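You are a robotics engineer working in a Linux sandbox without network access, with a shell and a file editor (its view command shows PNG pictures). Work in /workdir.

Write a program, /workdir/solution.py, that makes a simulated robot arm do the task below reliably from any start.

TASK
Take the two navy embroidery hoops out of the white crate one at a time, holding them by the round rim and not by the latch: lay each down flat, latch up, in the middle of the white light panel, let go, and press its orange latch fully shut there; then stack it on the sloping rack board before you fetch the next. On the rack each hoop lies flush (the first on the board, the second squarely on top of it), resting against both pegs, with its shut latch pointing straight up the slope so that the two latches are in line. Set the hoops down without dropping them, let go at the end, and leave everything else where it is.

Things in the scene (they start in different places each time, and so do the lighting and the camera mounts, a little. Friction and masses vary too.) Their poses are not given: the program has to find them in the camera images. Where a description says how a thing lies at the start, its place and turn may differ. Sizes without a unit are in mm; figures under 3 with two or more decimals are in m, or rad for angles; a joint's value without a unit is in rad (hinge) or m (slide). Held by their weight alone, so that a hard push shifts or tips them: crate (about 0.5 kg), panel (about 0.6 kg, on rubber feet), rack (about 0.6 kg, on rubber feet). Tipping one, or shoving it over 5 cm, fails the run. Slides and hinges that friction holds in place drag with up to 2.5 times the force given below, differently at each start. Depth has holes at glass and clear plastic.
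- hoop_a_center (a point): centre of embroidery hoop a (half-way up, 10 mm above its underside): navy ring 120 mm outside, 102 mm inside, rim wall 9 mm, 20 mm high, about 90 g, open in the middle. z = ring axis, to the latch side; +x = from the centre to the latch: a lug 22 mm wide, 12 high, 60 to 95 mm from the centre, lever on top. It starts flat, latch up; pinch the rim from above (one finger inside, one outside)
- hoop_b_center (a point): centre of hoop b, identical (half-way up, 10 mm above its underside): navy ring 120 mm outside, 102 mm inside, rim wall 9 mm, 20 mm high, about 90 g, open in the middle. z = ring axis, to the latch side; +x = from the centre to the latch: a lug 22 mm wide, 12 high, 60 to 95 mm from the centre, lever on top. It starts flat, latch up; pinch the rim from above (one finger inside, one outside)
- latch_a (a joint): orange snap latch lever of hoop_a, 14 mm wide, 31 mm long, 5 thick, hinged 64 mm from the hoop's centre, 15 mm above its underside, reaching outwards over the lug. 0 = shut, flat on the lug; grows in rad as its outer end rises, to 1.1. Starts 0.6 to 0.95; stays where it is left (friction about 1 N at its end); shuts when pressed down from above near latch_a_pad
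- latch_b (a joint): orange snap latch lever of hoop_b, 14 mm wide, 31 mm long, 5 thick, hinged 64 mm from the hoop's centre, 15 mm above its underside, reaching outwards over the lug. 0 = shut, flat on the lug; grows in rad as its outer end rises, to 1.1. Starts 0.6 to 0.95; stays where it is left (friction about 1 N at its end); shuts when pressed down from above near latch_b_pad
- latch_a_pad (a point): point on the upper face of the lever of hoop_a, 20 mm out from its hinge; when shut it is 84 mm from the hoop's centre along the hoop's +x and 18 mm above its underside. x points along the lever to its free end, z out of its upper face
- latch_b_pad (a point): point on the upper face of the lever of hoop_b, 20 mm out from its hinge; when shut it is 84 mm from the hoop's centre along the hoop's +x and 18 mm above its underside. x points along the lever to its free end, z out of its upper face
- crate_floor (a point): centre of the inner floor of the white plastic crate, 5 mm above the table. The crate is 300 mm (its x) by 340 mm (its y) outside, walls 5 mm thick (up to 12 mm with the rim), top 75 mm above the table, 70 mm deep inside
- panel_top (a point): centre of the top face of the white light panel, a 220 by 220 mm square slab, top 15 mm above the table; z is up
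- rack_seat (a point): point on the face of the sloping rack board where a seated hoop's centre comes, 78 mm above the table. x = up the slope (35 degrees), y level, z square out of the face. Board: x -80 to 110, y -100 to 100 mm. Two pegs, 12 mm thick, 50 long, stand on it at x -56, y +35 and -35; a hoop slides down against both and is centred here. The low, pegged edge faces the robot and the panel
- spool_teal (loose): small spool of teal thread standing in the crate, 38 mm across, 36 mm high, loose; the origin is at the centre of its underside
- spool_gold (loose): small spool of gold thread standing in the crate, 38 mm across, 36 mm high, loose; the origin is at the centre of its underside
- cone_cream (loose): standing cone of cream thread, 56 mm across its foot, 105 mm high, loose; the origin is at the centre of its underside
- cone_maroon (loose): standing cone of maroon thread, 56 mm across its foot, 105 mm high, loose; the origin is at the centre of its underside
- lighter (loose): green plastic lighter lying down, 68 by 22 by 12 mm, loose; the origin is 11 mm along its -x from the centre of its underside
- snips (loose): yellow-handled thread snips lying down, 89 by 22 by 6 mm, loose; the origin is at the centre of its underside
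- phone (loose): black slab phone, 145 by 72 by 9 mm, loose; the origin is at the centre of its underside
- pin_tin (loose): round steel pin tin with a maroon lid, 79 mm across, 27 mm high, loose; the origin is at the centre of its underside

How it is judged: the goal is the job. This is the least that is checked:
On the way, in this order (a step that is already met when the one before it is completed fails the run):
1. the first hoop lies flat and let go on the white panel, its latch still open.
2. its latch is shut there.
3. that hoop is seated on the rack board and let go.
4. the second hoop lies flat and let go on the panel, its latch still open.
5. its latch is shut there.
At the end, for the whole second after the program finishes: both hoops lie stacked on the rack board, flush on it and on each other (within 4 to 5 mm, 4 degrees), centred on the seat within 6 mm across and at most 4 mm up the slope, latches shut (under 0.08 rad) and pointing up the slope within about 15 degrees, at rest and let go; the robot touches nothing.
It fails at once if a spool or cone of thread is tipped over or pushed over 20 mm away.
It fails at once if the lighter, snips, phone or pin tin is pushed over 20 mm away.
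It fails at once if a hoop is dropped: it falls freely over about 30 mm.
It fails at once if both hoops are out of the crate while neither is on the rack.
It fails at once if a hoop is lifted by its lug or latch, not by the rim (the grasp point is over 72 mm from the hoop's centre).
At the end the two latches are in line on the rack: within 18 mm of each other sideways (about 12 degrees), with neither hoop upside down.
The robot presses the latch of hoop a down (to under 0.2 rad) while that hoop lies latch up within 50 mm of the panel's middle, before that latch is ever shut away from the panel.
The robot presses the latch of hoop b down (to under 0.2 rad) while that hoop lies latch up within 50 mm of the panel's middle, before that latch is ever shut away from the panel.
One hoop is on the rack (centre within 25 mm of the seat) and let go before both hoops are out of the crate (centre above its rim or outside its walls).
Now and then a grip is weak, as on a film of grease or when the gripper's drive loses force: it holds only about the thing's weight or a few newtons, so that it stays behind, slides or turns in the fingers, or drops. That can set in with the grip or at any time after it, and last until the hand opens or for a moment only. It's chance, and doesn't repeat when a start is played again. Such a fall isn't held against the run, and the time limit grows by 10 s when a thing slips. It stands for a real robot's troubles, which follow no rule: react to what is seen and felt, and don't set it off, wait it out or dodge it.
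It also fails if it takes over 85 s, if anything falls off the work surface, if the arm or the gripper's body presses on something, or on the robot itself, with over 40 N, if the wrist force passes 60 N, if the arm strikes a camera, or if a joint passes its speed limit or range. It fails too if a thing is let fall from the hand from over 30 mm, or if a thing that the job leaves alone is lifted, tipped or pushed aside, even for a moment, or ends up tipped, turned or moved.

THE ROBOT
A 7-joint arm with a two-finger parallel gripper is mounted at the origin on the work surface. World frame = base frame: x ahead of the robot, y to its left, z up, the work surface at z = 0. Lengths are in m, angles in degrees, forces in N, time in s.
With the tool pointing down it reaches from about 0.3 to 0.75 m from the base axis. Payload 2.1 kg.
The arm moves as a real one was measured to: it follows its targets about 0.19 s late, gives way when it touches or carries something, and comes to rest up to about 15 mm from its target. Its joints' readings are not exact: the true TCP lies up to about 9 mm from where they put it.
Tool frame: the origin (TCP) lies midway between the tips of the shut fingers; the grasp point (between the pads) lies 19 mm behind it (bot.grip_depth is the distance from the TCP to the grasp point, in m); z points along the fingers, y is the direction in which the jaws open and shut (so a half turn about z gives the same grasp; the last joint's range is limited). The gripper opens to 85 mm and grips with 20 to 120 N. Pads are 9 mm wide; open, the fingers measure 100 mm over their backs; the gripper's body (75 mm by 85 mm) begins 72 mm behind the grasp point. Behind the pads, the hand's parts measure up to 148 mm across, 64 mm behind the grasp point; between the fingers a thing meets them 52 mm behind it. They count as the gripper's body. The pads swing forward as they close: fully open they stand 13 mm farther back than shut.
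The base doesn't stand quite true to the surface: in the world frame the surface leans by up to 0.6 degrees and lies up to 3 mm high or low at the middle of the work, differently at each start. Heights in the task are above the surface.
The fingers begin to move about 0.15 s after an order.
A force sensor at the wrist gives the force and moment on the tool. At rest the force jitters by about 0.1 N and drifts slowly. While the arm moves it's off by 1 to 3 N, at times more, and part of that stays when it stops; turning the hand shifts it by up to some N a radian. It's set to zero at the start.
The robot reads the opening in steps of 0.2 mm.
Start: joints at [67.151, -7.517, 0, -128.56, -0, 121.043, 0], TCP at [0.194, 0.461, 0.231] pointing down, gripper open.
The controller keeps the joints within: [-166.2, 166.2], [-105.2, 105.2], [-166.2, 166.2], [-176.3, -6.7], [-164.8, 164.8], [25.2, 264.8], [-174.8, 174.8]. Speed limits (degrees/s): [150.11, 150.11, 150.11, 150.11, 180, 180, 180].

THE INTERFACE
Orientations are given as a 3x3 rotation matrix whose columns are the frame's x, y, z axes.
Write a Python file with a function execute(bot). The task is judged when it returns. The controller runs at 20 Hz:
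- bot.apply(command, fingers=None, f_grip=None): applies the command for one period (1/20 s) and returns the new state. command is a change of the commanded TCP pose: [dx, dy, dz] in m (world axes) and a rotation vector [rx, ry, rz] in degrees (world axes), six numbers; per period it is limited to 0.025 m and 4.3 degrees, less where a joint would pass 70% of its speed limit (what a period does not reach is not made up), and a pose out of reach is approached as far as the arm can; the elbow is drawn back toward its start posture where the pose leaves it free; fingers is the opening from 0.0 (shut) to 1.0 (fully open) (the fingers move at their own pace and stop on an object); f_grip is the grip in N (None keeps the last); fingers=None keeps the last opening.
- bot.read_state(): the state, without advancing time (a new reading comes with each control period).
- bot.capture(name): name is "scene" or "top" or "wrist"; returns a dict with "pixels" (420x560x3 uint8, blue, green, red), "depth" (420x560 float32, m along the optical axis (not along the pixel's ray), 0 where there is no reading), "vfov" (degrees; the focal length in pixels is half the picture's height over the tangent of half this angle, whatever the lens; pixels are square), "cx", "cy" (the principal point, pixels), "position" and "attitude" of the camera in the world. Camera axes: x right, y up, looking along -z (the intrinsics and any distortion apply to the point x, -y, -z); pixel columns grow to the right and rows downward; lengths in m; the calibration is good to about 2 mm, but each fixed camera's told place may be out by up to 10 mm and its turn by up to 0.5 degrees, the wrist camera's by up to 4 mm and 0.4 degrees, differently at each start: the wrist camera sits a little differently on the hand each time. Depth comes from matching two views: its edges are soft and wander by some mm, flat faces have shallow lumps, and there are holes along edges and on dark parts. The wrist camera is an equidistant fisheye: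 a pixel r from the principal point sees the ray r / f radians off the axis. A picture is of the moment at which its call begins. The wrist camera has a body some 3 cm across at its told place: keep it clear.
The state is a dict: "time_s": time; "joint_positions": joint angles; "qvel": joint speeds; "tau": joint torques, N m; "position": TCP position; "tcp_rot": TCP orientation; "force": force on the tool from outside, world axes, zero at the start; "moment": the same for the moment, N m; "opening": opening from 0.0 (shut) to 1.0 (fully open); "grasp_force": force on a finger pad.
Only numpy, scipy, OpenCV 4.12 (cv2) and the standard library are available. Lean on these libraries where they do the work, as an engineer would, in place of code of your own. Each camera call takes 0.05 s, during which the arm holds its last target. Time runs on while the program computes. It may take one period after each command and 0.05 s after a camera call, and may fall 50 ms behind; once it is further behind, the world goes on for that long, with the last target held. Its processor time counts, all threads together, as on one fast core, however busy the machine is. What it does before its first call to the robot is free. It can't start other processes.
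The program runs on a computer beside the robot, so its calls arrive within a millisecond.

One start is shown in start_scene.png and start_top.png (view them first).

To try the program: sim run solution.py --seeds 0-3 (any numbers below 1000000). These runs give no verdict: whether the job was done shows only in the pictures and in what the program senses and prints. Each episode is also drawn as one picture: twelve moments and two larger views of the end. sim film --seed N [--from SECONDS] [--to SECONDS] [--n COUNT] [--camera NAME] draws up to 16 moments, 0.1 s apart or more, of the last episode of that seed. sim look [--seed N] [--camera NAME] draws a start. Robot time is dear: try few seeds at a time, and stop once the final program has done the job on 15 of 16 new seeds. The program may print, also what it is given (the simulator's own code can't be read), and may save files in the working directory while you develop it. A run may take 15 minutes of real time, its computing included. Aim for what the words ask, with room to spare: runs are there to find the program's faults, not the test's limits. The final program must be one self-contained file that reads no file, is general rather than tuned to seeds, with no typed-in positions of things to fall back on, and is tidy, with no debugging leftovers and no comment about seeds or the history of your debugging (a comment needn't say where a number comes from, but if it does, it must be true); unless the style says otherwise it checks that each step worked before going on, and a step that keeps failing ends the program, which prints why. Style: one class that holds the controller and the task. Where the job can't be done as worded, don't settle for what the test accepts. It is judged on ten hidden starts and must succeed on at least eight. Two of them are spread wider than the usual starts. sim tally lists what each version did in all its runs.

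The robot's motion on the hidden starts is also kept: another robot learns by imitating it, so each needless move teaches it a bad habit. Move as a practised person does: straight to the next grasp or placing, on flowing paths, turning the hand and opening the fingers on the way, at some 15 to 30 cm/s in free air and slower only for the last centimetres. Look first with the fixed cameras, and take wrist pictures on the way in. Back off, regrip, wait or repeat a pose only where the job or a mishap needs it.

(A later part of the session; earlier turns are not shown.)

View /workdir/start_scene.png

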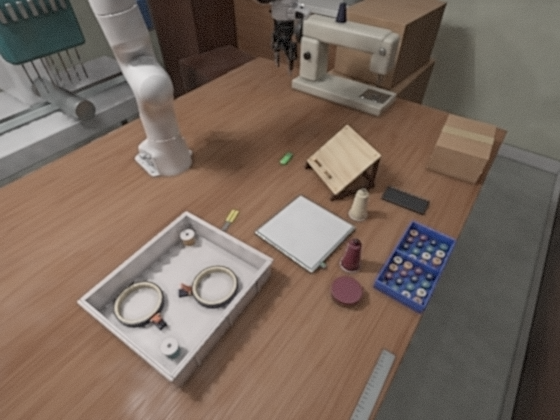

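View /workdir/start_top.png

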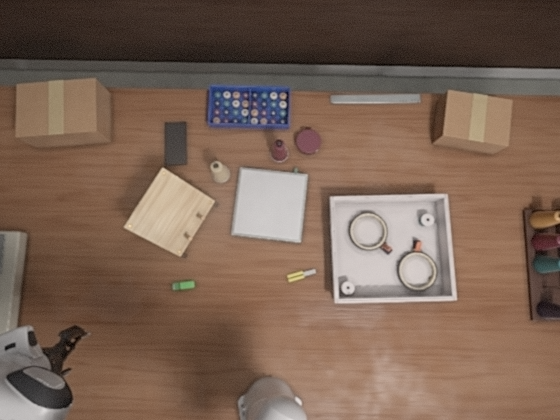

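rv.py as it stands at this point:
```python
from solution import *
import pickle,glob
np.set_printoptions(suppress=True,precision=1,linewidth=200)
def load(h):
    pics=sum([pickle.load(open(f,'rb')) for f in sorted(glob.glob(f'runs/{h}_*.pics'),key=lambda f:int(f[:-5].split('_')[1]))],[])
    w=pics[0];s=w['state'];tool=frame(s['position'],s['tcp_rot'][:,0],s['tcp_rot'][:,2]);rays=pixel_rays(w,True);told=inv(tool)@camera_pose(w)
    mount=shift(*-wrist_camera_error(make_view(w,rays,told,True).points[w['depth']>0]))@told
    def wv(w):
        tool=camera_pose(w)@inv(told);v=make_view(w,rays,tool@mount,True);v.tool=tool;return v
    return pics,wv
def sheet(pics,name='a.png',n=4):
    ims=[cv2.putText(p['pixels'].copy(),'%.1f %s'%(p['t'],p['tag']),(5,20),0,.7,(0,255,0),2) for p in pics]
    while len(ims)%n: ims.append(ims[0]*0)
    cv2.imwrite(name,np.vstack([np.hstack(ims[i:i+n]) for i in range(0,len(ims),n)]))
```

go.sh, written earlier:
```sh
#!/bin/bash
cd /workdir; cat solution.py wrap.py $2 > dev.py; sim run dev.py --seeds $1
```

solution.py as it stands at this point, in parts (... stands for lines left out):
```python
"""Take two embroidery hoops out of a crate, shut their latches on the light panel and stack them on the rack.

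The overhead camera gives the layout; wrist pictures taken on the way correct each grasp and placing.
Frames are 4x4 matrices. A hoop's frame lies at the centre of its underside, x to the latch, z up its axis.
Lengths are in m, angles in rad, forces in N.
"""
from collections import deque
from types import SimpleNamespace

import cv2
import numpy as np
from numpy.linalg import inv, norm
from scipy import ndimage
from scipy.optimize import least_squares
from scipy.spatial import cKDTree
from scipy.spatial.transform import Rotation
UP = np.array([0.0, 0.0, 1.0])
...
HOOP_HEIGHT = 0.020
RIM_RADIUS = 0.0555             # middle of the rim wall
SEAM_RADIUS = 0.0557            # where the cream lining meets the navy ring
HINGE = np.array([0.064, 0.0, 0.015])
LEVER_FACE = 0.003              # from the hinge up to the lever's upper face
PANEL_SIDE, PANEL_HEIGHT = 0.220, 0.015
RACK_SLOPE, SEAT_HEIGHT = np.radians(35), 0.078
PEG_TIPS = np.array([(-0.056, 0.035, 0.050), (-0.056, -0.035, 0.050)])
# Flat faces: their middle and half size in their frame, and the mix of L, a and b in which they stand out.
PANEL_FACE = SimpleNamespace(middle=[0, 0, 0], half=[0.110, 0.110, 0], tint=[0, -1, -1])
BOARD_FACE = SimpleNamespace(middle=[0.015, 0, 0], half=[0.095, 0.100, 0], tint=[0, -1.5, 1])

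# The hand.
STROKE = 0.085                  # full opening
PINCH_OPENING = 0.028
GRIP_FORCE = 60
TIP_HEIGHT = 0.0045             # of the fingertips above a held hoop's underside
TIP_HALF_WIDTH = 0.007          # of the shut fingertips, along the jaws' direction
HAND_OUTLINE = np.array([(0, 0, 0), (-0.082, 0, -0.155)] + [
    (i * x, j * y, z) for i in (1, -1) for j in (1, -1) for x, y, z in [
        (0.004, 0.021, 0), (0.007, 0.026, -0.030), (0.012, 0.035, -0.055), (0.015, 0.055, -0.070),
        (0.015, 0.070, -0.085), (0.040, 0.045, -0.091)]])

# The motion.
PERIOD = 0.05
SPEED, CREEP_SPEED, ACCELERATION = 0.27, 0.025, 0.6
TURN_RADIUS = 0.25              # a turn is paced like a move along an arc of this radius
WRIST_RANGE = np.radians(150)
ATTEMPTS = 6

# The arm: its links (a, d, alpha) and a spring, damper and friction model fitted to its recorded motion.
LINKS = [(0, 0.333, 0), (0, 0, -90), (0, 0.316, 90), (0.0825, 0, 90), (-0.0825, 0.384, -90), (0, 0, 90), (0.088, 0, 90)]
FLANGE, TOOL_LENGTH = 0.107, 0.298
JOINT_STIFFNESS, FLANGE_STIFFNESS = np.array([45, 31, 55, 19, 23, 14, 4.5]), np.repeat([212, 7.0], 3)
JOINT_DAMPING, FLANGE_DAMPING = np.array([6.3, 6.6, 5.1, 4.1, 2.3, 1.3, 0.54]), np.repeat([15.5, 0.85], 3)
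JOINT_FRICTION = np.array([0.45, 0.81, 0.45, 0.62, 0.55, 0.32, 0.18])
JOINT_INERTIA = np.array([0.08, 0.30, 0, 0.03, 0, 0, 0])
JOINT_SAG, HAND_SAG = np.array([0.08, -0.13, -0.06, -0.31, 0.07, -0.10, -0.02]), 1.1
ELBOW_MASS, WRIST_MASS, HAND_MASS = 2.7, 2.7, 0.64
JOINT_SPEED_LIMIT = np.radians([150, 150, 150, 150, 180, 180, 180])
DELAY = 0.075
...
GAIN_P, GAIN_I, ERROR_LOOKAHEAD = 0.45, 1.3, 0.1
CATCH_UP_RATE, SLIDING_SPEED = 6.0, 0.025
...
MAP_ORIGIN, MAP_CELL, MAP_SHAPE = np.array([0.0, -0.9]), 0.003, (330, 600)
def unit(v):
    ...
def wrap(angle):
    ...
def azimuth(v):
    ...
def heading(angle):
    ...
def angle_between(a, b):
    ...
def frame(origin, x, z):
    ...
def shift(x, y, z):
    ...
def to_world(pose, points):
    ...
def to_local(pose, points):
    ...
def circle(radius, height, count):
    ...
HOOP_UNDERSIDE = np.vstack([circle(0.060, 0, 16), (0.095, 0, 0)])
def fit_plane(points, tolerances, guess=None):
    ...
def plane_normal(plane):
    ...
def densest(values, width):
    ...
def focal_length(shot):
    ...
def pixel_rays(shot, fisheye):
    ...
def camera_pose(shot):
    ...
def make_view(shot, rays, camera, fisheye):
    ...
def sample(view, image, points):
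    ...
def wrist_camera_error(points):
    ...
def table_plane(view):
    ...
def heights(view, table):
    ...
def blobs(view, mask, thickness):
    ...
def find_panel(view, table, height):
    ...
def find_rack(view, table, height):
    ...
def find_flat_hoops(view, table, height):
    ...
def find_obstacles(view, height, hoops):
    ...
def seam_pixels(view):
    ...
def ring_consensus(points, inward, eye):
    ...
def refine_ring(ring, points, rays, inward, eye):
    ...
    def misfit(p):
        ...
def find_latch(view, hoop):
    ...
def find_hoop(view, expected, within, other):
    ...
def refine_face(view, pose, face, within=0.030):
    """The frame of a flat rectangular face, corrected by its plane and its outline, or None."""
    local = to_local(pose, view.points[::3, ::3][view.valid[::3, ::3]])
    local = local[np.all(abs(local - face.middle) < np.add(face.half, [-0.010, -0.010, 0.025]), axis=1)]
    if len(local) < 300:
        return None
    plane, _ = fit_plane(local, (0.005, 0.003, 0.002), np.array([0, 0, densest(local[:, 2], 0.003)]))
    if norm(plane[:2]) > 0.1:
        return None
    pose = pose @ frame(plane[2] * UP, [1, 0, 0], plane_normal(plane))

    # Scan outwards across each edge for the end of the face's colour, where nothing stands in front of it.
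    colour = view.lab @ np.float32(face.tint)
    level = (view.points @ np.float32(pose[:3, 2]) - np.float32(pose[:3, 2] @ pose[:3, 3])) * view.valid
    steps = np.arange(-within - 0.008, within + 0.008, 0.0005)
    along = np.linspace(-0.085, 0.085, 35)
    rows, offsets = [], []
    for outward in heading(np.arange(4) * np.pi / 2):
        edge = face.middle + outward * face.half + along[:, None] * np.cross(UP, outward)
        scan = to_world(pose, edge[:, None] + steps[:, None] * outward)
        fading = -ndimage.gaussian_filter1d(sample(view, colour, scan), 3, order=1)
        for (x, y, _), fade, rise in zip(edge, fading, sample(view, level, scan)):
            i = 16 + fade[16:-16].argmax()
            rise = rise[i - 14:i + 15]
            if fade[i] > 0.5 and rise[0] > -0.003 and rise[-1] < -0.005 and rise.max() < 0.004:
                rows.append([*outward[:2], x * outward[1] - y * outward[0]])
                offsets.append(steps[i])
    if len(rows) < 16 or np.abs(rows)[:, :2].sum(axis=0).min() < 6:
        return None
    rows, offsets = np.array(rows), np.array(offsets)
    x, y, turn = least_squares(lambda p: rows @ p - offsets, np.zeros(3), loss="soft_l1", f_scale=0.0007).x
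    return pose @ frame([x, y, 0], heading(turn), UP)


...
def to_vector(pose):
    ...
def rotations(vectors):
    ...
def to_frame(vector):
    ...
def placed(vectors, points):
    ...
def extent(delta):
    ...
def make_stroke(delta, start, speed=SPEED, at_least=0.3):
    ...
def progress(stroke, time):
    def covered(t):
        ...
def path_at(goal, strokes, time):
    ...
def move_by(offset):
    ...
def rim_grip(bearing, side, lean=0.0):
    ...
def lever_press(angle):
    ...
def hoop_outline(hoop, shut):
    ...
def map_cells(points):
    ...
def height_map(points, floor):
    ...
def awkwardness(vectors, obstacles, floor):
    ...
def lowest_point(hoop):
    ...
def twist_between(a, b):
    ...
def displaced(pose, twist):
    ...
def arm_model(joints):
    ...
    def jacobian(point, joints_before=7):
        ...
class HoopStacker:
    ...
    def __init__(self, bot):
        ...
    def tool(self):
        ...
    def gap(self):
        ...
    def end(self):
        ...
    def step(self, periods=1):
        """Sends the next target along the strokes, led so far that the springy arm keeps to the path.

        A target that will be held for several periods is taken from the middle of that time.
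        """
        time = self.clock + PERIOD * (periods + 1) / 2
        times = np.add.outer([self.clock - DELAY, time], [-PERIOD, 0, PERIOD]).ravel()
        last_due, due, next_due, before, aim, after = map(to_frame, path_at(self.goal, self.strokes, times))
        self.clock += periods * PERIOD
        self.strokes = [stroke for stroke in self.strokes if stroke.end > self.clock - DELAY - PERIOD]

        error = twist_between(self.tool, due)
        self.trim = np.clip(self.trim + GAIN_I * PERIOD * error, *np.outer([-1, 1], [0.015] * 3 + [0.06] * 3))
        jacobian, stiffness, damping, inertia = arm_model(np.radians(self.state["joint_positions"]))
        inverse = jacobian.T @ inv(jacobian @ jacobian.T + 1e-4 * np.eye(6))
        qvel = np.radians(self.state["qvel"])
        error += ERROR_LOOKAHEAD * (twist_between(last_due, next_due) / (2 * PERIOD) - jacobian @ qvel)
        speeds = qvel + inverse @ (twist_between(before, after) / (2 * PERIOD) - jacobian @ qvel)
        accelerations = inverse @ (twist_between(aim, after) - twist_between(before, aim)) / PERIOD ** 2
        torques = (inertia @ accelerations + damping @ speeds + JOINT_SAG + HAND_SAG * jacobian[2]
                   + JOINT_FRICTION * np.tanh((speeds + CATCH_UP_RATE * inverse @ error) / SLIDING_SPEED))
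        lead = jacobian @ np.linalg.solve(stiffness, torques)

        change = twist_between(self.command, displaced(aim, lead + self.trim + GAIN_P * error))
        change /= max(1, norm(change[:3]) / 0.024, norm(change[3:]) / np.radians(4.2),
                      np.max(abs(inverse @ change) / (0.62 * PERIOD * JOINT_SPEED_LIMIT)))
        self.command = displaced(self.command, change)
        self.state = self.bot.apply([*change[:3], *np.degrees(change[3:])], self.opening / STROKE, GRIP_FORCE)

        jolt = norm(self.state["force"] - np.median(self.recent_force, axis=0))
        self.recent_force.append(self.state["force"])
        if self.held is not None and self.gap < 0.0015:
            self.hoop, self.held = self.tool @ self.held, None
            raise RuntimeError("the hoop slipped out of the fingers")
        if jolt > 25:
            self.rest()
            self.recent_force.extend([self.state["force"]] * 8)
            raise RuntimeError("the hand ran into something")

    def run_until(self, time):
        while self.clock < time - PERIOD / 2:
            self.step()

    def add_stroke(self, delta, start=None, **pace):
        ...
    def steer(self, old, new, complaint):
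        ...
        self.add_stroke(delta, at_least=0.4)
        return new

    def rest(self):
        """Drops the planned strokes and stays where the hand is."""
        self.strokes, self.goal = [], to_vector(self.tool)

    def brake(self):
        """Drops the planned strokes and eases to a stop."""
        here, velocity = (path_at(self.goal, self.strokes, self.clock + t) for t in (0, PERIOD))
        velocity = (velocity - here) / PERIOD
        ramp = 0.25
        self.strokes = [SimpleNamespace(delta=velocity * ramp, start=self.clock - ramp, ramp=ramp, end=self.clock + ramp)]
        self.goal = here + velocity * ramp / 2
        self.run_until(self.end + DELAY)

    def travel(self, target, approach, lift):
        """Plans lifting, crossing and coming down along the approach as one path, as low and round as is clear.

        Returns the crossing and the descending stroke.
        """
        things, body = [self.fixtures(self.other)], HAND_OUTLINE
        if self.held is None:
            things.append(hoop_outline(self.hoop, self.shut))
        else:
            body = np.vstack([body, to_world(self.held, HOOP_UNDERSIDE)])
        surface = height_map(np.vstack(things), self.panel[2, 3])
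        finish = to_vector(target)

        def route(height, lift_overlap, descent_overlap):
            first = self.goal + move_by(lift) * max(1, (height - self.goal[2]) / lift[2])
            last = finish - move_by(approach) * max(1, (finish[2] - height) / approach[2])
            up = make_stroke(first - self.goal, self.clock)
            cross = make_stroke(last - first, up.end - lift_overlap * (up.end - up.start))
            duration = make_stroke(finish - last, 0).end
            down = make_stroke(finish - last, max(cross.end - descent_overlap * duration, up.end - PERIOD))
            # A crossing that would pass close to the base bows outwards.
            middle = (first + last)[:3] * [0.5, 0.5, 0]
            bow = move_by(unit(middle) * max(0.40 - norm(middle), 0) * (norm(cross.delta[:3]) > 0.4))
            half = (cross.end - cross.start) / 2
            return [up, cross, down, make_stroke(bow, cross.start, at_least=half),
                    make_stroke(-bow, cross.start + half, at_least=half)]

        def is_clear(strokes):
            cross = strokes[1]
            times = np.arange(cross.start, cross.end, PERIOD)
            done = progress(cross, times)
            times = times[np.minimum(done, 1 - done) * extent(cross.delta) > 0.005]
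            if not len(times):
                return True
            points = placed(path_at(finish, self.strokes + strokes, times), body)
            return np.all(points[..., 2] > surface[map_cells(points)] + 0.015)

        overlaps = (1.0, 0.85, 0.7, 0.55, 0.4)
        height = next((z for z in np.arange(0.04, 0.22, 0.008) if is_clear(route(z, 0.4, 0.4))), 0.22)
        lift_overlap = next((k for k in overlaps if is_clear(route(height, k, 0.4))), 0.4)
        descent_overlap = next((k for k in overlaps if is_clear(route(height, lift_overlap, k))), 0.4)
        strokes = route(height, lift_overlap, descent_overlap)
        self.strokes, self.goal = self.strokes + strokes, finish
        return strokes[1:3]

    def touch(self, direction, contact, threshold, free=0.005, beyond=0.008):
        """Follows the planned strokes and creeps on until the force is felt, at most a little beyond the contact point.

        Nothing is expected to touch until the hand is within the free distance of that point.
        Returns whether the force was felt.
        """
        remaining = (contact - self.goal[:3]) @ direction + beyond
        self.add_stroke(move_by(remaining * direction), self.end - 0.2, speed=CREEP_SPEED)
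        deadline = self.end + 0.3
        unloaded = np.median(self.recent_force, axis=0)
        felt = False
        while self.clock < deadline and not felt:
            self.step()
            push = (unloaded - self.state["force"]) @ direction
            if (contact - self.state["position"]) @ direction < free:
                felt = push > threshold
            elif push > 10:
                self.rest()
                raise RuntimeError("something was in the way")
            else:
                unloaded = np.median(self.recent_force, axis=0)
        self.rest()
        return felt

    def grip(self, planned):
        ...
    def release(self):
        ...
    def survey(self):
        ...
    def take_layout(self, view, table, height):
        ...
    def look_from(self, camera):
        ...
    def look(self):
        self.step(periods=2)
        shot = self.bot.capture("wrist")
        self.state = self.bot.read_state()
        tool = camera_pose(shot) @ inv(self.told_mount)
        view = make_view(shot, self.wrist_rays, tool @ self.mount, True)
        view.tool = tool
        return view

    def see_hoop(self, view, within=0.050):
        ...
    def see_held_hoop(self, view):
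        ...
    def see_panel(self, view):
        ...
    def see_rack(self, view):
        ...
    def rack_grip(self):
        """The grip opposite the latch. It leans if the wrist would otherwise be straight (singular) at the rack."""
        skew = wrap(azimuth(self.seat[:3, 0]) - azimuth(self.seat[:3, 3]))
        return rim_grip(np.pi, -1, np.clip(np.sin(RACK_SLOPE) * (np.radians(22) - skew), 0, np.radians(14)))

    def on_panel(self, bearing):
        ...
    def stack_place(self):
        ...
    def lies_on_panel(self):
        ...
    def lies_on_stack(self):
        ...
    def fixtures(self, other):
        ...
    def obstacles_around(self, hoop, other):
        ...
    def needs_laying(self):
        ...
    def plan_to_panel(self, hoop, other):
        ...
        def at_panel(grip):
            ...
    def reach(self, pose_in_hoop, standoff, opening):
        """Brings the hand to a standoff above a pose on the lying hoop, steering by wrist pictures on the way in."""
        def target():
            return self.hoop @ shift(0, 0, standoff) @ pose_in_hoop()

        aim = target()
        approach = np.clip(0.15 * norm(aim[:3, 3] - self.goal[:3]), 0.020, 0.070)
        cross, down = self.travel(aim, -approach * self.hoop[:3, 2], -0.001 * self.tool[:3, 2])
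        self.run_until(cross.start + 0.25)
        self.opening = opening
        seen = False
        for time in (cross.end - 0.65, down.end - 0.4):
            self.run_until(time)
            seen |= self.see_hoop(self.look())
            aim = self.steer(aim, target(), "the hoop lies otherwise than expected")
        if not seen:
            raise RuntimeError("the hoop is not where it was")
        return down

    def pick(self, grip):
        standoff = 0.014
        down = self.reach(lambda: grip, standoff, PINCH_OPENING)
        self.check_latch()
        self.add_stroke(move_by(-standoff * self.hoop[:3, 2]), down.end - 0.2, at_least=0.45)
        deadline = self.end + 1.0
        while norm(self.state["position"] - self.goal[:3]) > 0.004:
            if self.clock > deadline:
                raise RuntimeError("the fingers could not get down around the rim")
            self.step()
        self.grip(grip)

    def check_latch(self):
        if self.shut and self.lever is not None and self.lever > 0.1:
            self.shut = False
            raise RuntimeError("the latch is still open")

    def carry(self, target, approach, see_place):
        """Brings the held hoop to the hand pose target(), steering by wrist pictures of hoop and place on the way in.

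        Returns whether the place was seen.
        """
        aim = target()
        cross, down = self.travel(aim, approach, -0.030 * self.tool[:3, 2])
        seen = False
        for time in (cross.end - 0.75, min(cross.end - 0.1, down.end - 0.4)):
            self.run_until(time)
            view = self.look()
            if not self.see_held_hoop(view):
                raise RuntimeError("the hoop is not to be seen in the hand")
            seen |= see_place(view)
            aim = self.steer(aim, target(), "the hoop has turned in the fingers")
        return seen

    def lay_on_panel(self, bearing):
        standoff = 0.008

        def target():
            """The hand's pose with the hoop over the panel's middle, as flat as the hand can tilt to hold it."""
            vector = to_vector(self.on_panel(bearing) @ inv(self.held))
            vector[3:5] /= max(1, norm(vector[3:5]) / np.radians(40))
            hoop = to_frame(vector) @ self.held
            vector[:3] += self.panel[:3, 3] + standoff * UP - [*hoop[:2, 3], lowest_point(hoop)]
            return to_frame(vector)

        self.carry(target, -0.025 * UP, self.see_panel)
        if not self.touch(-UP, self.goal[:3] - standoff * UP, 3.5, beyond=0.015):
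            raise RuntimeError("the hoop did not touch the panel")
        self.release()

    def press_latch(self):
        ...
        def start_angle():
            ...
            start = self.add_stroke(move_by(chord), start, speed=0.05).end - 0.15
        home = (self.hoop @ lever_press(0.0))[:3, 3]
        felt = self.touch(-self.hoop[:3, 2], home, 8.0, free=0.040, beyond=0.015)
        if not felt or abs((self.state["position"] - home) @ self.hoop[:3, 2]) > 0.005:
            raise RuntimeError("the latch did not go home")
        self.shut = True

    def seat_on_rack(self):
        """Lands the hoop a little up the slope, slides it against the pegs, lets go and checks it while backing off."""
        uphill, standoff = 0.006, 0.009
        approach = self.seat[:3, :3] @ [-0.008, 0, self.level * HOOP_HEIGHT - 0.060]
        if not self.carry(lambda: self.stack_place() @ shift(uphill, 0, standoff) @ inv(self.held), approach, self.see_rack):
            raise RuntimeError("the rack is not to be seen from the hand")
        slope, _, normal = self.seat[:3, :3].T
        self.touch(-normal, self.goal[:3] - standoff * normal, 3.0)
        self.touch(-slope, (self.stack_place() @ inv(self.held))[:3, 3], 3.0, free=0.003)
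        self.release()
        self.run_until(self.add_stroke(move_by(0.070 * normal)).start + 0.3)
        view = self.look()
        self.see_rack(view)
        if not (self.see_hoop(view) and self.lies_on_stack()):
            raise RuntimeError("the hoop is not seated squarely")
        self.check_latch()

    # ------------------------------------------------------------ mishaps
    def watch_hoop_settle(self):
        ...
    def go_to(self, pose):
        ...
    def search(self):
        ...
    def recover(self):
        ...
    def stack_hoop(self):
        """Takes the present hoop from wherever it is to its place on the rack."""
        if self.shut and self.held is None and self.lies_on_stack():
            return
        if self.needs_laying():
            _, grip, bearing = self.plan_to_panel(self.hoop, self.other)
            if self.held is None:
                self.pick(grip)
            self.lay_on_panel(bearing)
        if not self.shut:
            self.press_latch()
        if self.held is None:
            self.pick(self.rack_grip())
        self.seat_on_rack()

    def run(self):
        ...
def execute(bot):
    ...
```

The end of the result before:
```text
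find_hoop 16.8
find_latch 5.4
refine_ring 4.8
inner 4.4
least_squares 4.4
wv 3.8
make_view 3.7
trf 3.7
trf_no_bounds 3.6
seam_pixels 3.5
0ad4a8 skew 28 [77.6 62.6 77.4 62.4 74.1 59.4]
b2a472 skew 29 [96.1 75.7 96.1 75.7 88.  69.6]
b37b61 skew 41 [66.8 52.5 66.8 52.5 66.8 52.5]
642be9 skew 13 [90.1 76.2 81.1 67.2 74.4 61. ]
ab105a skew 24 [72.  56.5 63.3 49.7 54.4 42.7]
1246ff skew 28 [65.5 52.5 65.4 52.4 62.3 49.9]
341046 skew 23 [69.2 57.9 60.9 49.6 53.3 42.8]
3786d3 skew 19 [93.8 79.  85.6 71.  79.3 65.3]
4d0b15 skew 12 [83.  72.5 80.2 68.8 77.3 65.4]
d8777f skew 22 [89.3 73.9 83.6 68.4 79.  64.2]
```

```bash
cd /workdir; python3 - <<'E'
s=open('solution.py').read()
def rep(a,b,n=1):
    global s
    assert s.count(a)==1,a
    s=s.replace(a,b)
rep("np.radians(22) - skew","np.radians(28) - skew")
rep("WRIST_RANGE = np.radians(150)","WRIST_RANGE = np.radians(142)")
rep("SPEED, CREEP_SPEED, ACCELERATION = 0.27, 0.025, 0.6","SPEED, CREEP_SPEED, ACCELERATION = 0.27, 0.025, 0.6\nRACK_SPEED = 0.22               # the wrist's joints turn fast as the hand tilts in over the rack")
rep("def travel(self, target, approach, lift):","def travel(self, target, approach, lift, speed=SPEED):")
rep("up.end - lift_overlap * (up.end - up.start))","up.end - lift_overlap * (up.end - up.start), speed)")
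rep("def carry(self, target, approach, see_place):","def carry(self, target, approach, see_place, speed=SPEED):")
rep("-0.030 * self.tool[:3, 2])","-0.030 * self.tool[:3, 2], speed)")
rep('''            seen |= see_place(view)
''','''            self.step()
            seen |= see_place(view)
''')
rep('''        approach = self.seat[:3, :3] @ [-0.008, 0, self.level * HOOP_HEIGHT - 0.060]
        if not self.carry(lambda: self.stack_place() @ shift(uphill, 0, standoff) @ inv(self.held), approach, self.see_rack):
''','''
        def target():
            return self.stack_place() @ shift(uphill, 0, standoff) @ inv(self.held)

        approach = self.seat[:3, :3] @ [-0.008, 0, self.level * HOOP_HEIGHT - 0.060]
        if not self.carry(target, approach, self.see_rack, RACK_SPEED):
''')
rep('''.start + 0.3)
        view = self.look()
        self.see_rack(view)
''','''.start + 0.25)
        view = self.look()
        self.see_rack(view)
        self.step()
''')
rep('''        self.check_latch()

    # ------------------------------------------------------------ mishaps''','''        self.check_latch()
        self.step()

    # ------------------------------------------------------------ mishaps''')
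rep("(cross.end - 0.75, min(cross.end - 0.1, down.end - 0.4))","(cross.end - 0.8, min(cross.end - 0.15, down.end - 0.45))")
open('solution.py','w').write(s)
E
cat > fault.py <<'E'

def _fault(s,f):
    # development only: lets go of the hoop once, at a random moment of a carry
    o=s.o
    if not hasattr(s,'plan'):
        r=np.random.default_rng(int(abs(s.pics[1]['position'][0])*1e7));s.plan=(int(r.integers(2)),['lay_on_panel','seat_on_rack'][int(r.random()<.45)],r.uniform(.45,2.1));s.t0=None;s.done=False
    if s.t0 is None and (o.level,s.tag)==s.plan[:2]: s.t0=s.st['time_s']+s.plan[2]-.15
    if s.t0 is not None and s.t0<=s.st['time_s']<s.t0+.25 and f==0:
        if not s.done: print('INJECT',s.plan,'t %.1f'%s.st['time_s'],s.st['position']*1e3);s.done=True
        return .0115/.085
    return f
E
./go.sh 20-27 fault.py | grep -v -E 'drawn|printed'
```

```text
seed 20: ran (32.61 s, 0.11 s of it while the program computed)
  peaks (forces smoothed over 0.04 s; joint_speed as a share of its limit): {'wrist_N': 12.06, 'joint_speed': 0.68}
    INJECT (0, 'seat_on_rack', 0.7302363673904364) t 11.0 [442.5 108.1  63.1]
    11.5 s, hoop 1: the hoop is not to be seen in the hand
    11.5 s, hoop 1: the hoop slipped out of the fingers
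    17.3 SEATED [-0.1  0.1 -0.3] az 1.1 tilt 0.3 lever 0.08
    30.9 SEATED [-0.3  0.3 -0.2] az 0.3 tilt 0.3 lever -0.0
    Both hoops are stacked on the rack.
    id e70d2c
seed 21: ran (28.06 s, 0.21 s of it while the program computed)
  peaks (forces smoothed over 0.04 s; joint_speed as a share of its limit): {'wrist_N': 10.74, 'joint_speed': 0.52}
    13.5 SEATED [-0.5  0.2 -0.2] az -0.4 tilt 0.3 lever 0.0
    INJECT (1, 'lay_on_panel', 1.9843352672936982) t 18.7 [506.7 -22.8  47.1]
    26.3 SEATED [-0.4  0.  -0.3] az 0.2 tilt 0.3 lever 0.0
    Both hoops are stacked on the rack.
    id 996169
seed 22: ran (33.91 s, 0.26 s of it while the program computed)
  peaks (forces smoothed over 0.04 s; joint_speed as a share of its limit): {'wrist_N': 11.81, 'joint_speed': 0.57}
    15.4 SEATED [-0.2  0.5 -0.3] az -0.2 tilt 0.3 lever 0.0
    INJECT (1, 'seat_on_rack', 0.7684282227233126) t 25.4 [394.6  46.9  60.9]
    25.9 s, hoop 2: the hoop slipped out of the fingers
    32.2 SEATED [-0.   0.2 -0.2] az 0.3 tilt 0.3 lever 0.01
    Both hoops are stacked on the rack.
    id 0d248c
seed 23: ran (28.0 s, 0.1 s of it while the program computed)
  peaks (forces smoothed over 0.04 s; joint_speed as a share of its limit): {'wrist_N': 11.27, 'joint_speed': 0.56}
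    14.1 SEATED [-0.1  0.3 -0.3] az 0.0 tilt 0.4 lever 0.0
    INJECT (1, 'seat_on_rack', 1.4419521279866396) t 25.1 [514.6 249.8 108.3]
    25.6 s, hoop 2: the hoop slipped out of the fingers
    Both hoops are stacked on the rack.
    id 3fa814
seed 24: ran (29.72 s, 0.07 s of it while the program computed)
  peaks (forces smoothed over 0.04 s; joint_speed as a share of its limit): {'wrist_N': 23.55, 'joint_speed': 0.61}
    INJECT (0, 'lay_on_panel', 1.734365857500731) t 5.8 [525.4 -56.5 100. ]
    6.2 s, hoop 1: the hand ran into something
    6.3 s, hoop 1: the hand ran into something
    6.3 s, hoop 1: the hoop slipped out of the fingers
    14.5 SEATED [-0.1  0.3 -0.3] az 0.3 tilt 0.4 lever 0.01
    28.0 SEATED [-0.2  0.3 -0.4] az 0.7 tilt 0.4 lever 0.01
    Both hoops are stacked on the rack.
    id 720e6d
seed 25: ran (34.59 s, 0.09 s of it while the program computed)
  peaks (forces smoothed over 0.04 s; joint_speed as a share of its limit): {'wrist_N': 11.21, 'joint_speed': 0.67}
    15.4 SEATED [-0.5  0.6 -0.5] az -0.1 tilt 0.5 lever 0.02
    INJECT (1, 'seat_on_rack', 0.4615865829728169) t 26.2 [537.1  55.3  42.7]
    26.7 s, hoop 2: the hoop slipped out of the fingers
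    32.8 SEATED [-0.4  0.6 -0.4] az -0.2 tilt 0.5 lever 0.0
    Both hoops are stacked on the rack.
    id 133ea1
seed 26: ran (36.83 s, 0.08 s of it while the program computed)
  peaks (forces smoothed over 0.04 s; joint_speed as a share of its limit): {'wrist_N': 10.46, 'joint_speed': 0.59}
    12.0 s, hoop 1: the rack is not to be seen from the hand
    14.9 SEATED [-0.8  0.4  0.9] az -1.3 tilt 0.9 lever -0.02
    INJECT (1, 'lay_on_panel', 1.1601178872505222) t 19.3 [ 548.5 -120.6  104.4]
    19.8 s, hoop 2: the hoop slipped out of the fingers
    32.2 s, hoop 2: the rack is not to be seen from the hand
    35.1 SEATED [-1.1  0.7  0.9] az -0.7 tilt 0.8 lever -0.02
    Both hoops are stacked on the rack.
    id 3beb69
seed 27: ran (34.52 s, 0.07 s of it while the program computed)
  peaks (forces smoothed over 0.04 s; joint_speed as a share of its limit): {'wrist_N': 12.5, 'joint_speed': 0.57}
    INJECT (0, 'lay_on_panel', 0.9155198138481024) t 5.2 [ 477.7 -257.9  102.8]
    5.7 s, hoop 1: the hoop slipped out of the fingers
    18.4 SEATED [-0.1  0.2 -0.3] az 0.3 tilt 0.4 lever 0.0
    32.8 SEATED [-0.2  0.1 -0.3] az 1.0 tilt 0.4 lever 0.01
    Both hoops are stacked on the rack.
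    id 16eb11
8 run
```

```bash
cd /workdir; sed -n 22,45p runs/e70d2c.txt; echo; tail -9 runs/3fa814.txt; echo; grep -E 'seat |rack' runs/3beb69.txt;  python3 -c "
from rv import *
S=[]
pics,wv=load('3beb69');S+=[p for p in pics if p['tag']=='seat_on_rack'][:4]
pics,wv=load('3fa814');S+=pics[-3:];S.append(dict(pickle.load(open('runs/3fa814.pkl','rb'))[1]['scene'],t=0,tag='end'))
pics,wv=load('e70d2c');S+=[p for p in pics if 11.4<p['t']<17.5][:8]
sheet(S)"
```

View /workdir/a.png

```text
 9.61  hoop True [467.2  91.4  16.2] az 45.6 tilt 1.0 0.01
10.41  grip err [0.2 0.8 0.1] az 0.0 tilt 0.1 gap 4.6
10.41 > seat_on_rack
11.46  held False [  1.8 -55.5   4.4] az -90.0 tilt 8.6
11.46 > recover
11.51 > recover
12.31  hoop True [500.2 211.7  16.7] az 46.5 tilt 2.3 0.05
12.41  hoop True [500.4 211.7  16.9] az 46.5 tilt 2.3 0.04
12.41 > pick
12.76  hoop True [500.1 212.1  16.6] az 46.6 tilt 1.9 0.05
12.96  hoop True [499.5 212.6  16.3] az 46.7 tilt 1.8 0.05
13.76  grip err [0.6 0.9 1. ] az 0.1 tilt 0.5 gap 4.6
13.76 > seat_on_rack
14.46  held True [ -0.8 -54.9   4.5] az -90.5 tilt 8.1
14.51  rack True [543.2 389.3  78.5] az 51.8 tilt 35.3
15.11  held True [ -0.8 -55.    4.5] az -90.7 tilt 8.1
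15.16  rack True [546.3 386.9  77.9] az 51.7 tilt 35.2
15.86  touch True short by -0.2 [ 5.2 -0.9 -0.4] az -0.0 tilt 0.3
16.61  touch True short by -1.6 [-1.6 -0.1  0.1] az 0.1 tilt 0.2
17.16  rack True [545.4 386.6  77.2] az 51.4 tilt 35.0
17.21  hoop True [545.3 386.7  76.9] az 52.7 tilt 34.8 0.08
17.26  plan cost 2.6 grip -60 bearing 90
17.26 > pick
19.31  hoop True [ 610.4 -301.3   12.3] az 129.1 tilt 1.1 0.86

23.80  grip err [-0.2  0.4 -0. ] az -0.1 tilt 0.1 gap 4.6
23.80 > seat_on_rack
24.70  held True [  0.2 -54.9   4.7] az -90.8 tilt 5.0
24.75  rack True [580.5 342.9  82. ] az 50.5 tilt 35.4
25.30  held True [  0.2 -54.9   4.7] az -90.9 tilt 4.9
25.35  rack True [583.1 340.7  81.1] az 50.1 tilt 35.3
25.60 > recover
26.40  hoop True [576.7 333.3  96.4] az 52.5 tilt 34.9 0.01
26.50  hoop True [576.8 333.4  96.5] az 52.5 tilt 34.9 0.01

 0.00 seat [486.9 421.5  69. ] az 48.5 tilt 35.1 skew 8 hoop [ 525.  -180.    -4.7] az 135.1 tilt 0.2
10.18 > seat_on_rack
11.43  rack False [503.8 409.3  79.8] az 48.5 tilt 35.1
12.03  rack False [503.8 409.3  79.8] az 48.5 tilt 35.1
12.43 > seat_on_rack
12.58  rack True [499.2 415.9  75. ] az 49.1 tilt 34.9
13.08  rack False [499.2 415.9  75. ] az 49.1 tilt 34.9
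14.78  rack True [500.4 416.2  76. ] az 50.3 tilt 34.9
30.38 > seat_on_rack
31.58  rack False [500.4 416.2  76. ] az 50.3 tilt 34.9
32.18  rack False [500.4 416.2  76. ] az 50.3 tilt 34.9
32.63 > seat_on_rack
32.78  rack True [499.6 416.5  75.4] az 49.4 tilt 34.9
32.93  rack True [500.3 416.7  76. ] az 49.9 tilt 34.9
34.98  rack True [501.2 416.5  76.1] az 50.6 tilt 34.9
```

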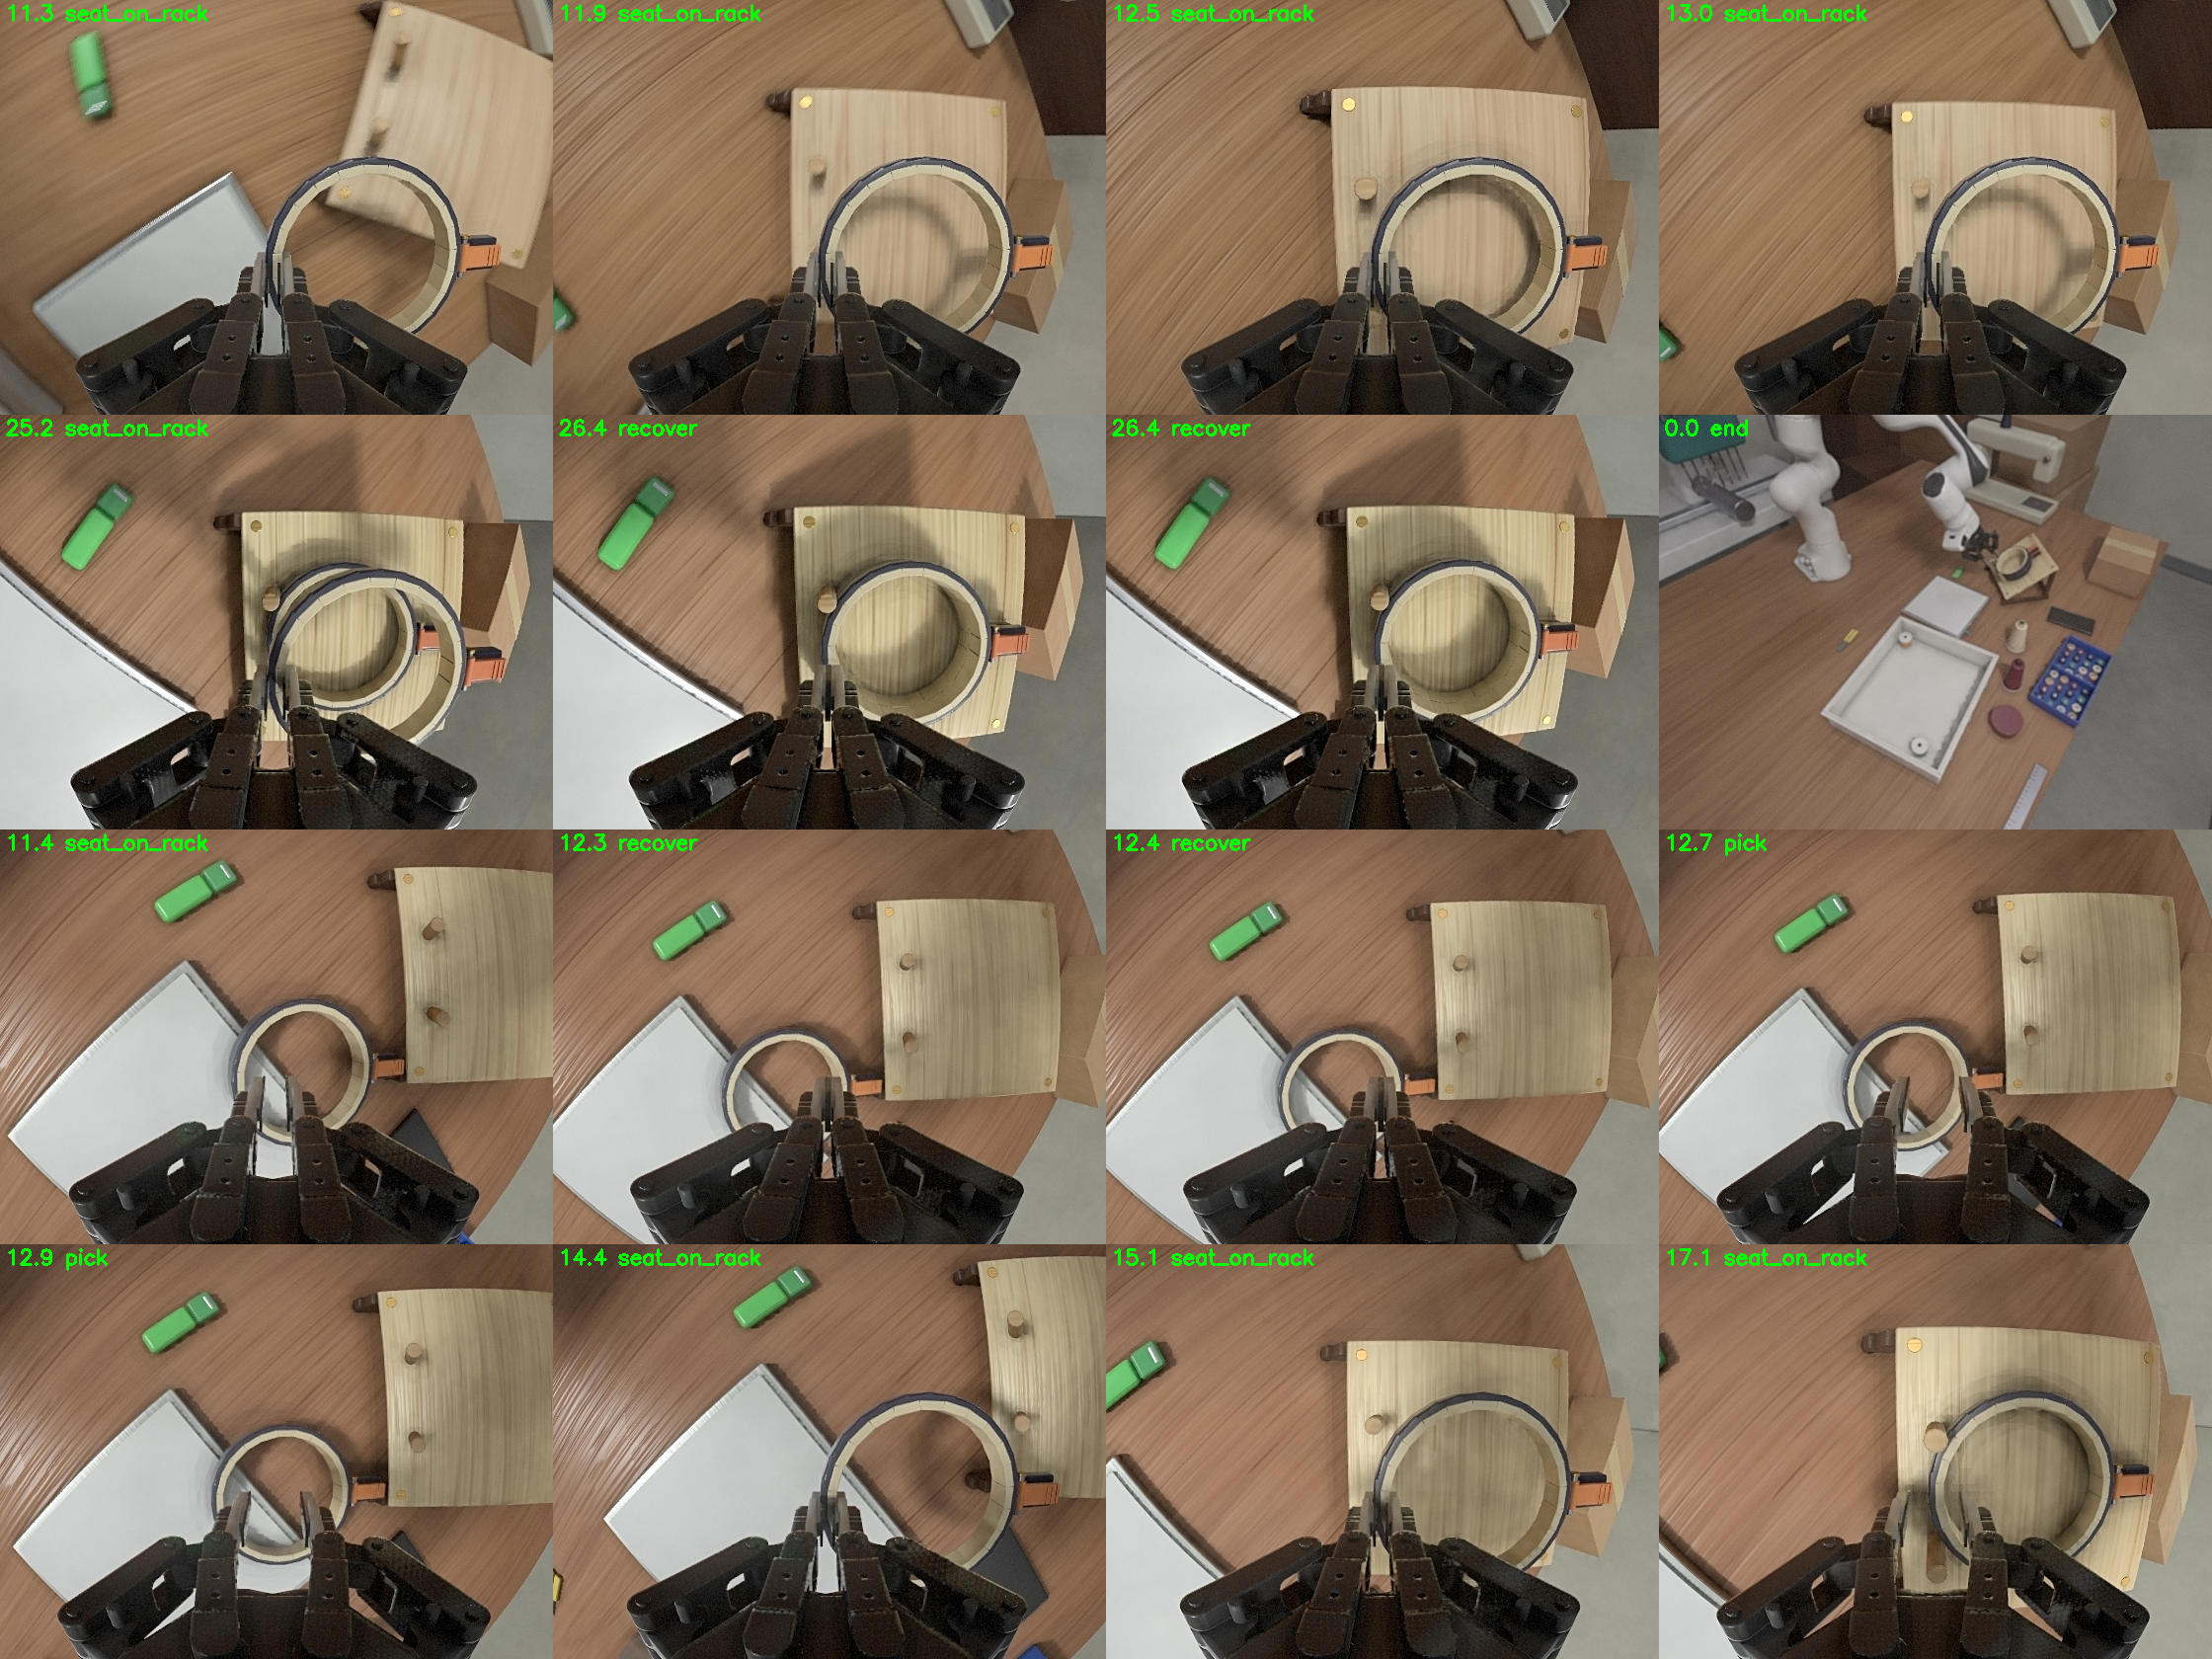

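```bash
cd /workdir; cp solution.py old.py; python3 - <<'E'
s=open('solution.py').read()
def rep(a,b,n=1):
    global s
    assert s.count(a)==1,a
    s=s.replace(a,b)
def between(a,b,new):
    global s
    i=s.index(a);j=s.index(b,i);s=s[:i]+new+s[j:]
between("# Flat faces","# The hand.",'''PANEL_FACE = SimpleNamespace(middle=[0, 0, 0], half=[PANEL_SIDE / 2, PANEL_SIDE / 2, 0])
BOARD_FACE = SimpleNamespace(middle=[0.015, 0, 0], half=[0.095, 0.100, 0])
LEVER_SHUT = 0.04               # a lever that looks steeper than this is pressed again

''')
rep("self.lever > 0.1:","self.lever > LEVER_SHUT:")
between("    # Scan outwards across each edge","    if len(rows) < 16",'''    # Scan outwards across each edge, in steps of 0.5 mm: depth tells roughly where the face ends, colour exactly.
    level = (view.points @ np.float32(pose[:3, 2]) - np.float32(pose[:3, 2] @ pose[:3, 3])) * view.valid
    steps = np.arange(-within - 0.008, within + 0.008, 0.0005)
    along = np.linspace(-0.085, 0.085, 35)
    rows, offsets = [], []
    for outward in heading(np.arange(4) * np.pi / 2):
        edge = face.middle + outward * face.half + along[:, None] * np.cross(UP, outward)
        scan = to_world(pose, edge[:, None] + steps[:, None] * outward)
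        colours = sample(view, view.lab, scan) * np.float32([0.4, 1, 1])
        changes = ndimage.gaussian_filter1d(colours, 2.5, axis=1, order=1)
        for (x, y, _), rise, colour, change in zip(edge, sample(view, level, scan), colours, changes):
            i = np.argmax(rise < -0.004)
            if not 16 <= i < len(steps) - 16 or rise[i - 16:i + 16].max() > 0.004 or rise[i + 14] > -0.005:
                continue
            contrast = colour[i + 8:i + 16].mean(axis=0) - colour[i - 16:i - 8].mean(axis=0)
            peak = (change[i - 9:i + 10] @ contrast).argmax()
            if norm(contrast) > 4 and 0 < peak < 18:
                rows.append([*outward[:2], x * outward[1] - y * outward[0]])
                offsets.append(steps[i - 9 + peak])
''')
rep('''    def brake(self):''','''    def brake(self):''')
rep('''        self.goal = here + velocity * ramp / 2
        self.run_until(self.end + DELAY)
''','''        self.goal = here + velocity * ramp / 2
        deadline = self.end + DELAY
        while self.clock < deadline:
            with suppress(RuntimeError):
                self.step()
''')
rep("from types import","from contextlib import suppress\nfrom types import")
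rep('''        self.state = self.bot.apply([*change[:3], *np.degrees(change[3:])], self.opening / STROKE, GRIP_FORCE)

        jolt =''','''        self.feel(self.bot.apply([*change[:3], *np.degrees(change[3:])], self.opening / STROKE, GRIP_FORCE))

    def feel(self, state):
        """Takes in a new state and raises on a lost or failing grip or a knock."""
        weakened = state["grasp_force"] < GRIP_FORCE / 3 <= self.state["grasp_force"]
        self.state = state
        jolt =''')
rep('''            raise RuntimeError("the hand ran into something")
''','''            raise RuntimeError("the hand ran into something")
        if self.held is not None and weakened:
            raise RuntimeError("the grip went weak")
''')
rep("        self.state = self.bot.read_state()\n        tool","        self.feel(self.bot.read_state())\n        tool")
open('solution.py','w').write(s)
E
cat > t9.py <<'E'
from rv import *
import old,re,os,time
R={};LV=[]
for f in sorted(glob.glob('runs/*.txt')):
    h=f[5:-4];txt=open(f).read().split('\n');pics,wv=load(h)
    x=[x for x in txt if ' rack True' in x][-1];pos=np.array(re.search(r'\[(.*?)\]',x).group(1).split(),float)/1e3;az=np.radians(float(x.split('az')[1].split()[0]))
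    U=heading(az);seat=frame(pos,U,UP*np.cos(RACK_SLOPE)-U*np.sin(RACK_SLOPE))
    ps=[p for p in pics if p['tag'] in('seat_on_rack','check_seated')]
    v=wv(ps[-1]);r=find_hoop(v,seat@shift(0,0,.02),.01,shift(9,9,9))
    if r is None or h in('3fa814',): continue
    ref=frame((r[0]@shift(0,0,-.02))[:3,3],seat[:3,0],seat[:3,2]);guess=shift(.008,-.012,.005)@seat;o=[]
    for k,p in enumerate(ps[-3:]):
        v=wv(p)
        for n,fn,face in(('old',old.refine_face,old.BOARD_FACE),('new',refine_face,BOARD_FACE)):
            t=time.time();s=fn(v,guess,face);t=time.time()-t;e=np.full(4,np.nan) if s is None else np.r_[(inv(ref)@s)[:3,3]*1e3,np.degrees(azimuth((inv(ref)@s)[:3,0]))]
            R.setdefault((n,k),[]).append(e)
            if n=='new' and k:o.append(e)
    x=[x for x in txt if ' panel True' in x][-1];pos=np.array(re.search(r'\[(.*?)\]',x).group(1).split(),float)/1e3;az=np.radians(float(x.split('az')[1].split()[0]))
    pn=frame(pos,heading(az),UP);s=refine_face(wv([p for p in pics if p['tag']=='lay_on_panel'][-1]),shift(.008,-.012,.005)@pn,PANEL_FACE)
    print(h,*o,'panel',None if s is None else (s[:3,3]-pos)*1e3,'%.3f'%t)
for k,v in R.items():print(k,np.nanmean(v,0),np.nanstd(v,0),np.isnan(v)[:,0].sum())
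E
OMP_NUM_THREADS=1 python3 t9.py; grep -h ' hoop True' $(ls -t runs/*.txt | head -16) | awk '$NF!="None" && $NF<0.3{print $NF}' | sort -n | uniq -c
```

```text
0ad4a8 [ 1.5 -0.  -0.2 -0. ] [ 0.8  0.2 -0.1  0. ] panel [ 0.9 -1.7 -0. ] 0.010
0d248c [ 1.5 -0.9  0.4 -0.2] [ 0.6 -1.   0.3  0. ] panel [ 1.2 -0.8 -0. ] 0.009
1246ff [ 1.6 -0.4  0.4  0.3] [0.7 0.2 0.3 0. ] panel [ 0.9 -0.2 -0. ] 0.009
133ea1 [ 1.1 -1.3  0.9  0.2] [ 0.5 -1.1  0.5  0.1] panel [ 1.2 -1.1 -0. ] 0.010
16eb11 [ 1.8 -1.3  0.5  0.3] [ 0.8 -0.8  0.3  0.1] panel [ 0.5 -1.3  0. ] 0.010
341046 [ 1.6  1.2 -0.4 -0.1] [ 0.7  0.2 -0.4 -0.2] panel [ 0.4 -2.6 -0. ] 0.009
3786d3 [ 1.7 -1.   0.8  0.3] [ 0.6 -0.4  0.6 -0.2] panel [ 0.9 -0.7  0. ] 0.010
3beb69 [ 0.8  0.5 -0.8 -0.8] [ 1.2  0.6 -1.  -0.6] panel [ 0.8 -3.4  0. ] 0.008
422642 [ 0.8 -0.3  0.4  0.2] [ 0.6 -0.   0.3 -0.1] panel [0.4 1.  0. ] 0.009
4d0b15 [ 1.1 -0.6  0.3  0.1] [ 0.8  0.1  0.4 -0.1] panel [ 0.2  2.5 -0. ] 0.009
642be9 [ 1.4 -0.  -0.  -0. ] [ 0.9 -0.1 -0.2  0. ] panel [ 0.6 -2.4  0. ] 0.009
720e6d [ 1.  -0.6  0.7  0.2] [ 0.8 -0.8  0.4  0.2] panel [ 1.1 -0.7  0. ] 0.009
85e24e [ 1.4 -1.4  0.   0. ] [ 1.  -1.1  0.4 -0.1] panel [ 1.2 -0.8 -0. ] 0.013
996169 [ 1.5 -1.   0.5  0. ] [ 0.8 -0.7  0.3 -0.1] panel [ 1.2  2.8 -0. ] 0.011
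ab105a [ 1.8 -0.1  0.5  0.1] [ 0.7  0.2  0.3 -0. ] panel [0.7 1.8 0. ] 0.014
b2a472 [1.4 0.  0.1 0.3] [ 1.   0.4 -0.  -0. ] panel [ 0.3 -0.4 -0. ] 0.012
b37b61 [ 1.1 -0.8  0.   0.1] [ 0.8 -0.4 -0.   0.1] panel [-0.6 -0.7 -0. ] 0.011
d8777f [ 1.1 -0.8  1.   0.4] [ 0.6 -0.2  0.9  0. ] panel [ 1.1 -0.9 -0. ] 0.010
d8cfe6 [ 1.8 -0.4  0.2  0.2] [ 0.9  0.   0.1 -0.1] panel [ 1.  -0.4  0. ] 0.010
e70d2c [ 1.5 -0.7  0.2  0.3] [ 0.7 -0.4  0.3  0. ] panel [ 0.8 -1.4 -0. ] 0.012
('old', 0) [0.1 2.6 0.7 0.2] [1.3 1.1 0.6 0.4] 0
('new', 0) [0.2 2.5 0.7 0.2] [1.4 1.1 0.6 0.4] 0
('old', 1) [ 1.2 -0.3  0.3  0.2] [0.4 0.5 0.4 0.2] 1
('new', 1) [ 1.4 -0.5  0.3  0.1] [0.3 0.6 0.4 0.3] 0
('old', 2) [ 0.4 -0.1  0.2 -0. ] [0.2 0.3 0.4 0.1] 0
('new', 2) [ 0.8 -0.3  0.2 -0. ] [0.2 0.5 0.4 0.2] 0
      1 -0.06
      1 -0.04
      3 -0.03
     13 -0.02
     33 -0.01
     12 -0.0
     24 0.0
     16 0.01
      1 0.02
      1 0.04
      3 0.05
      1 0.08
```

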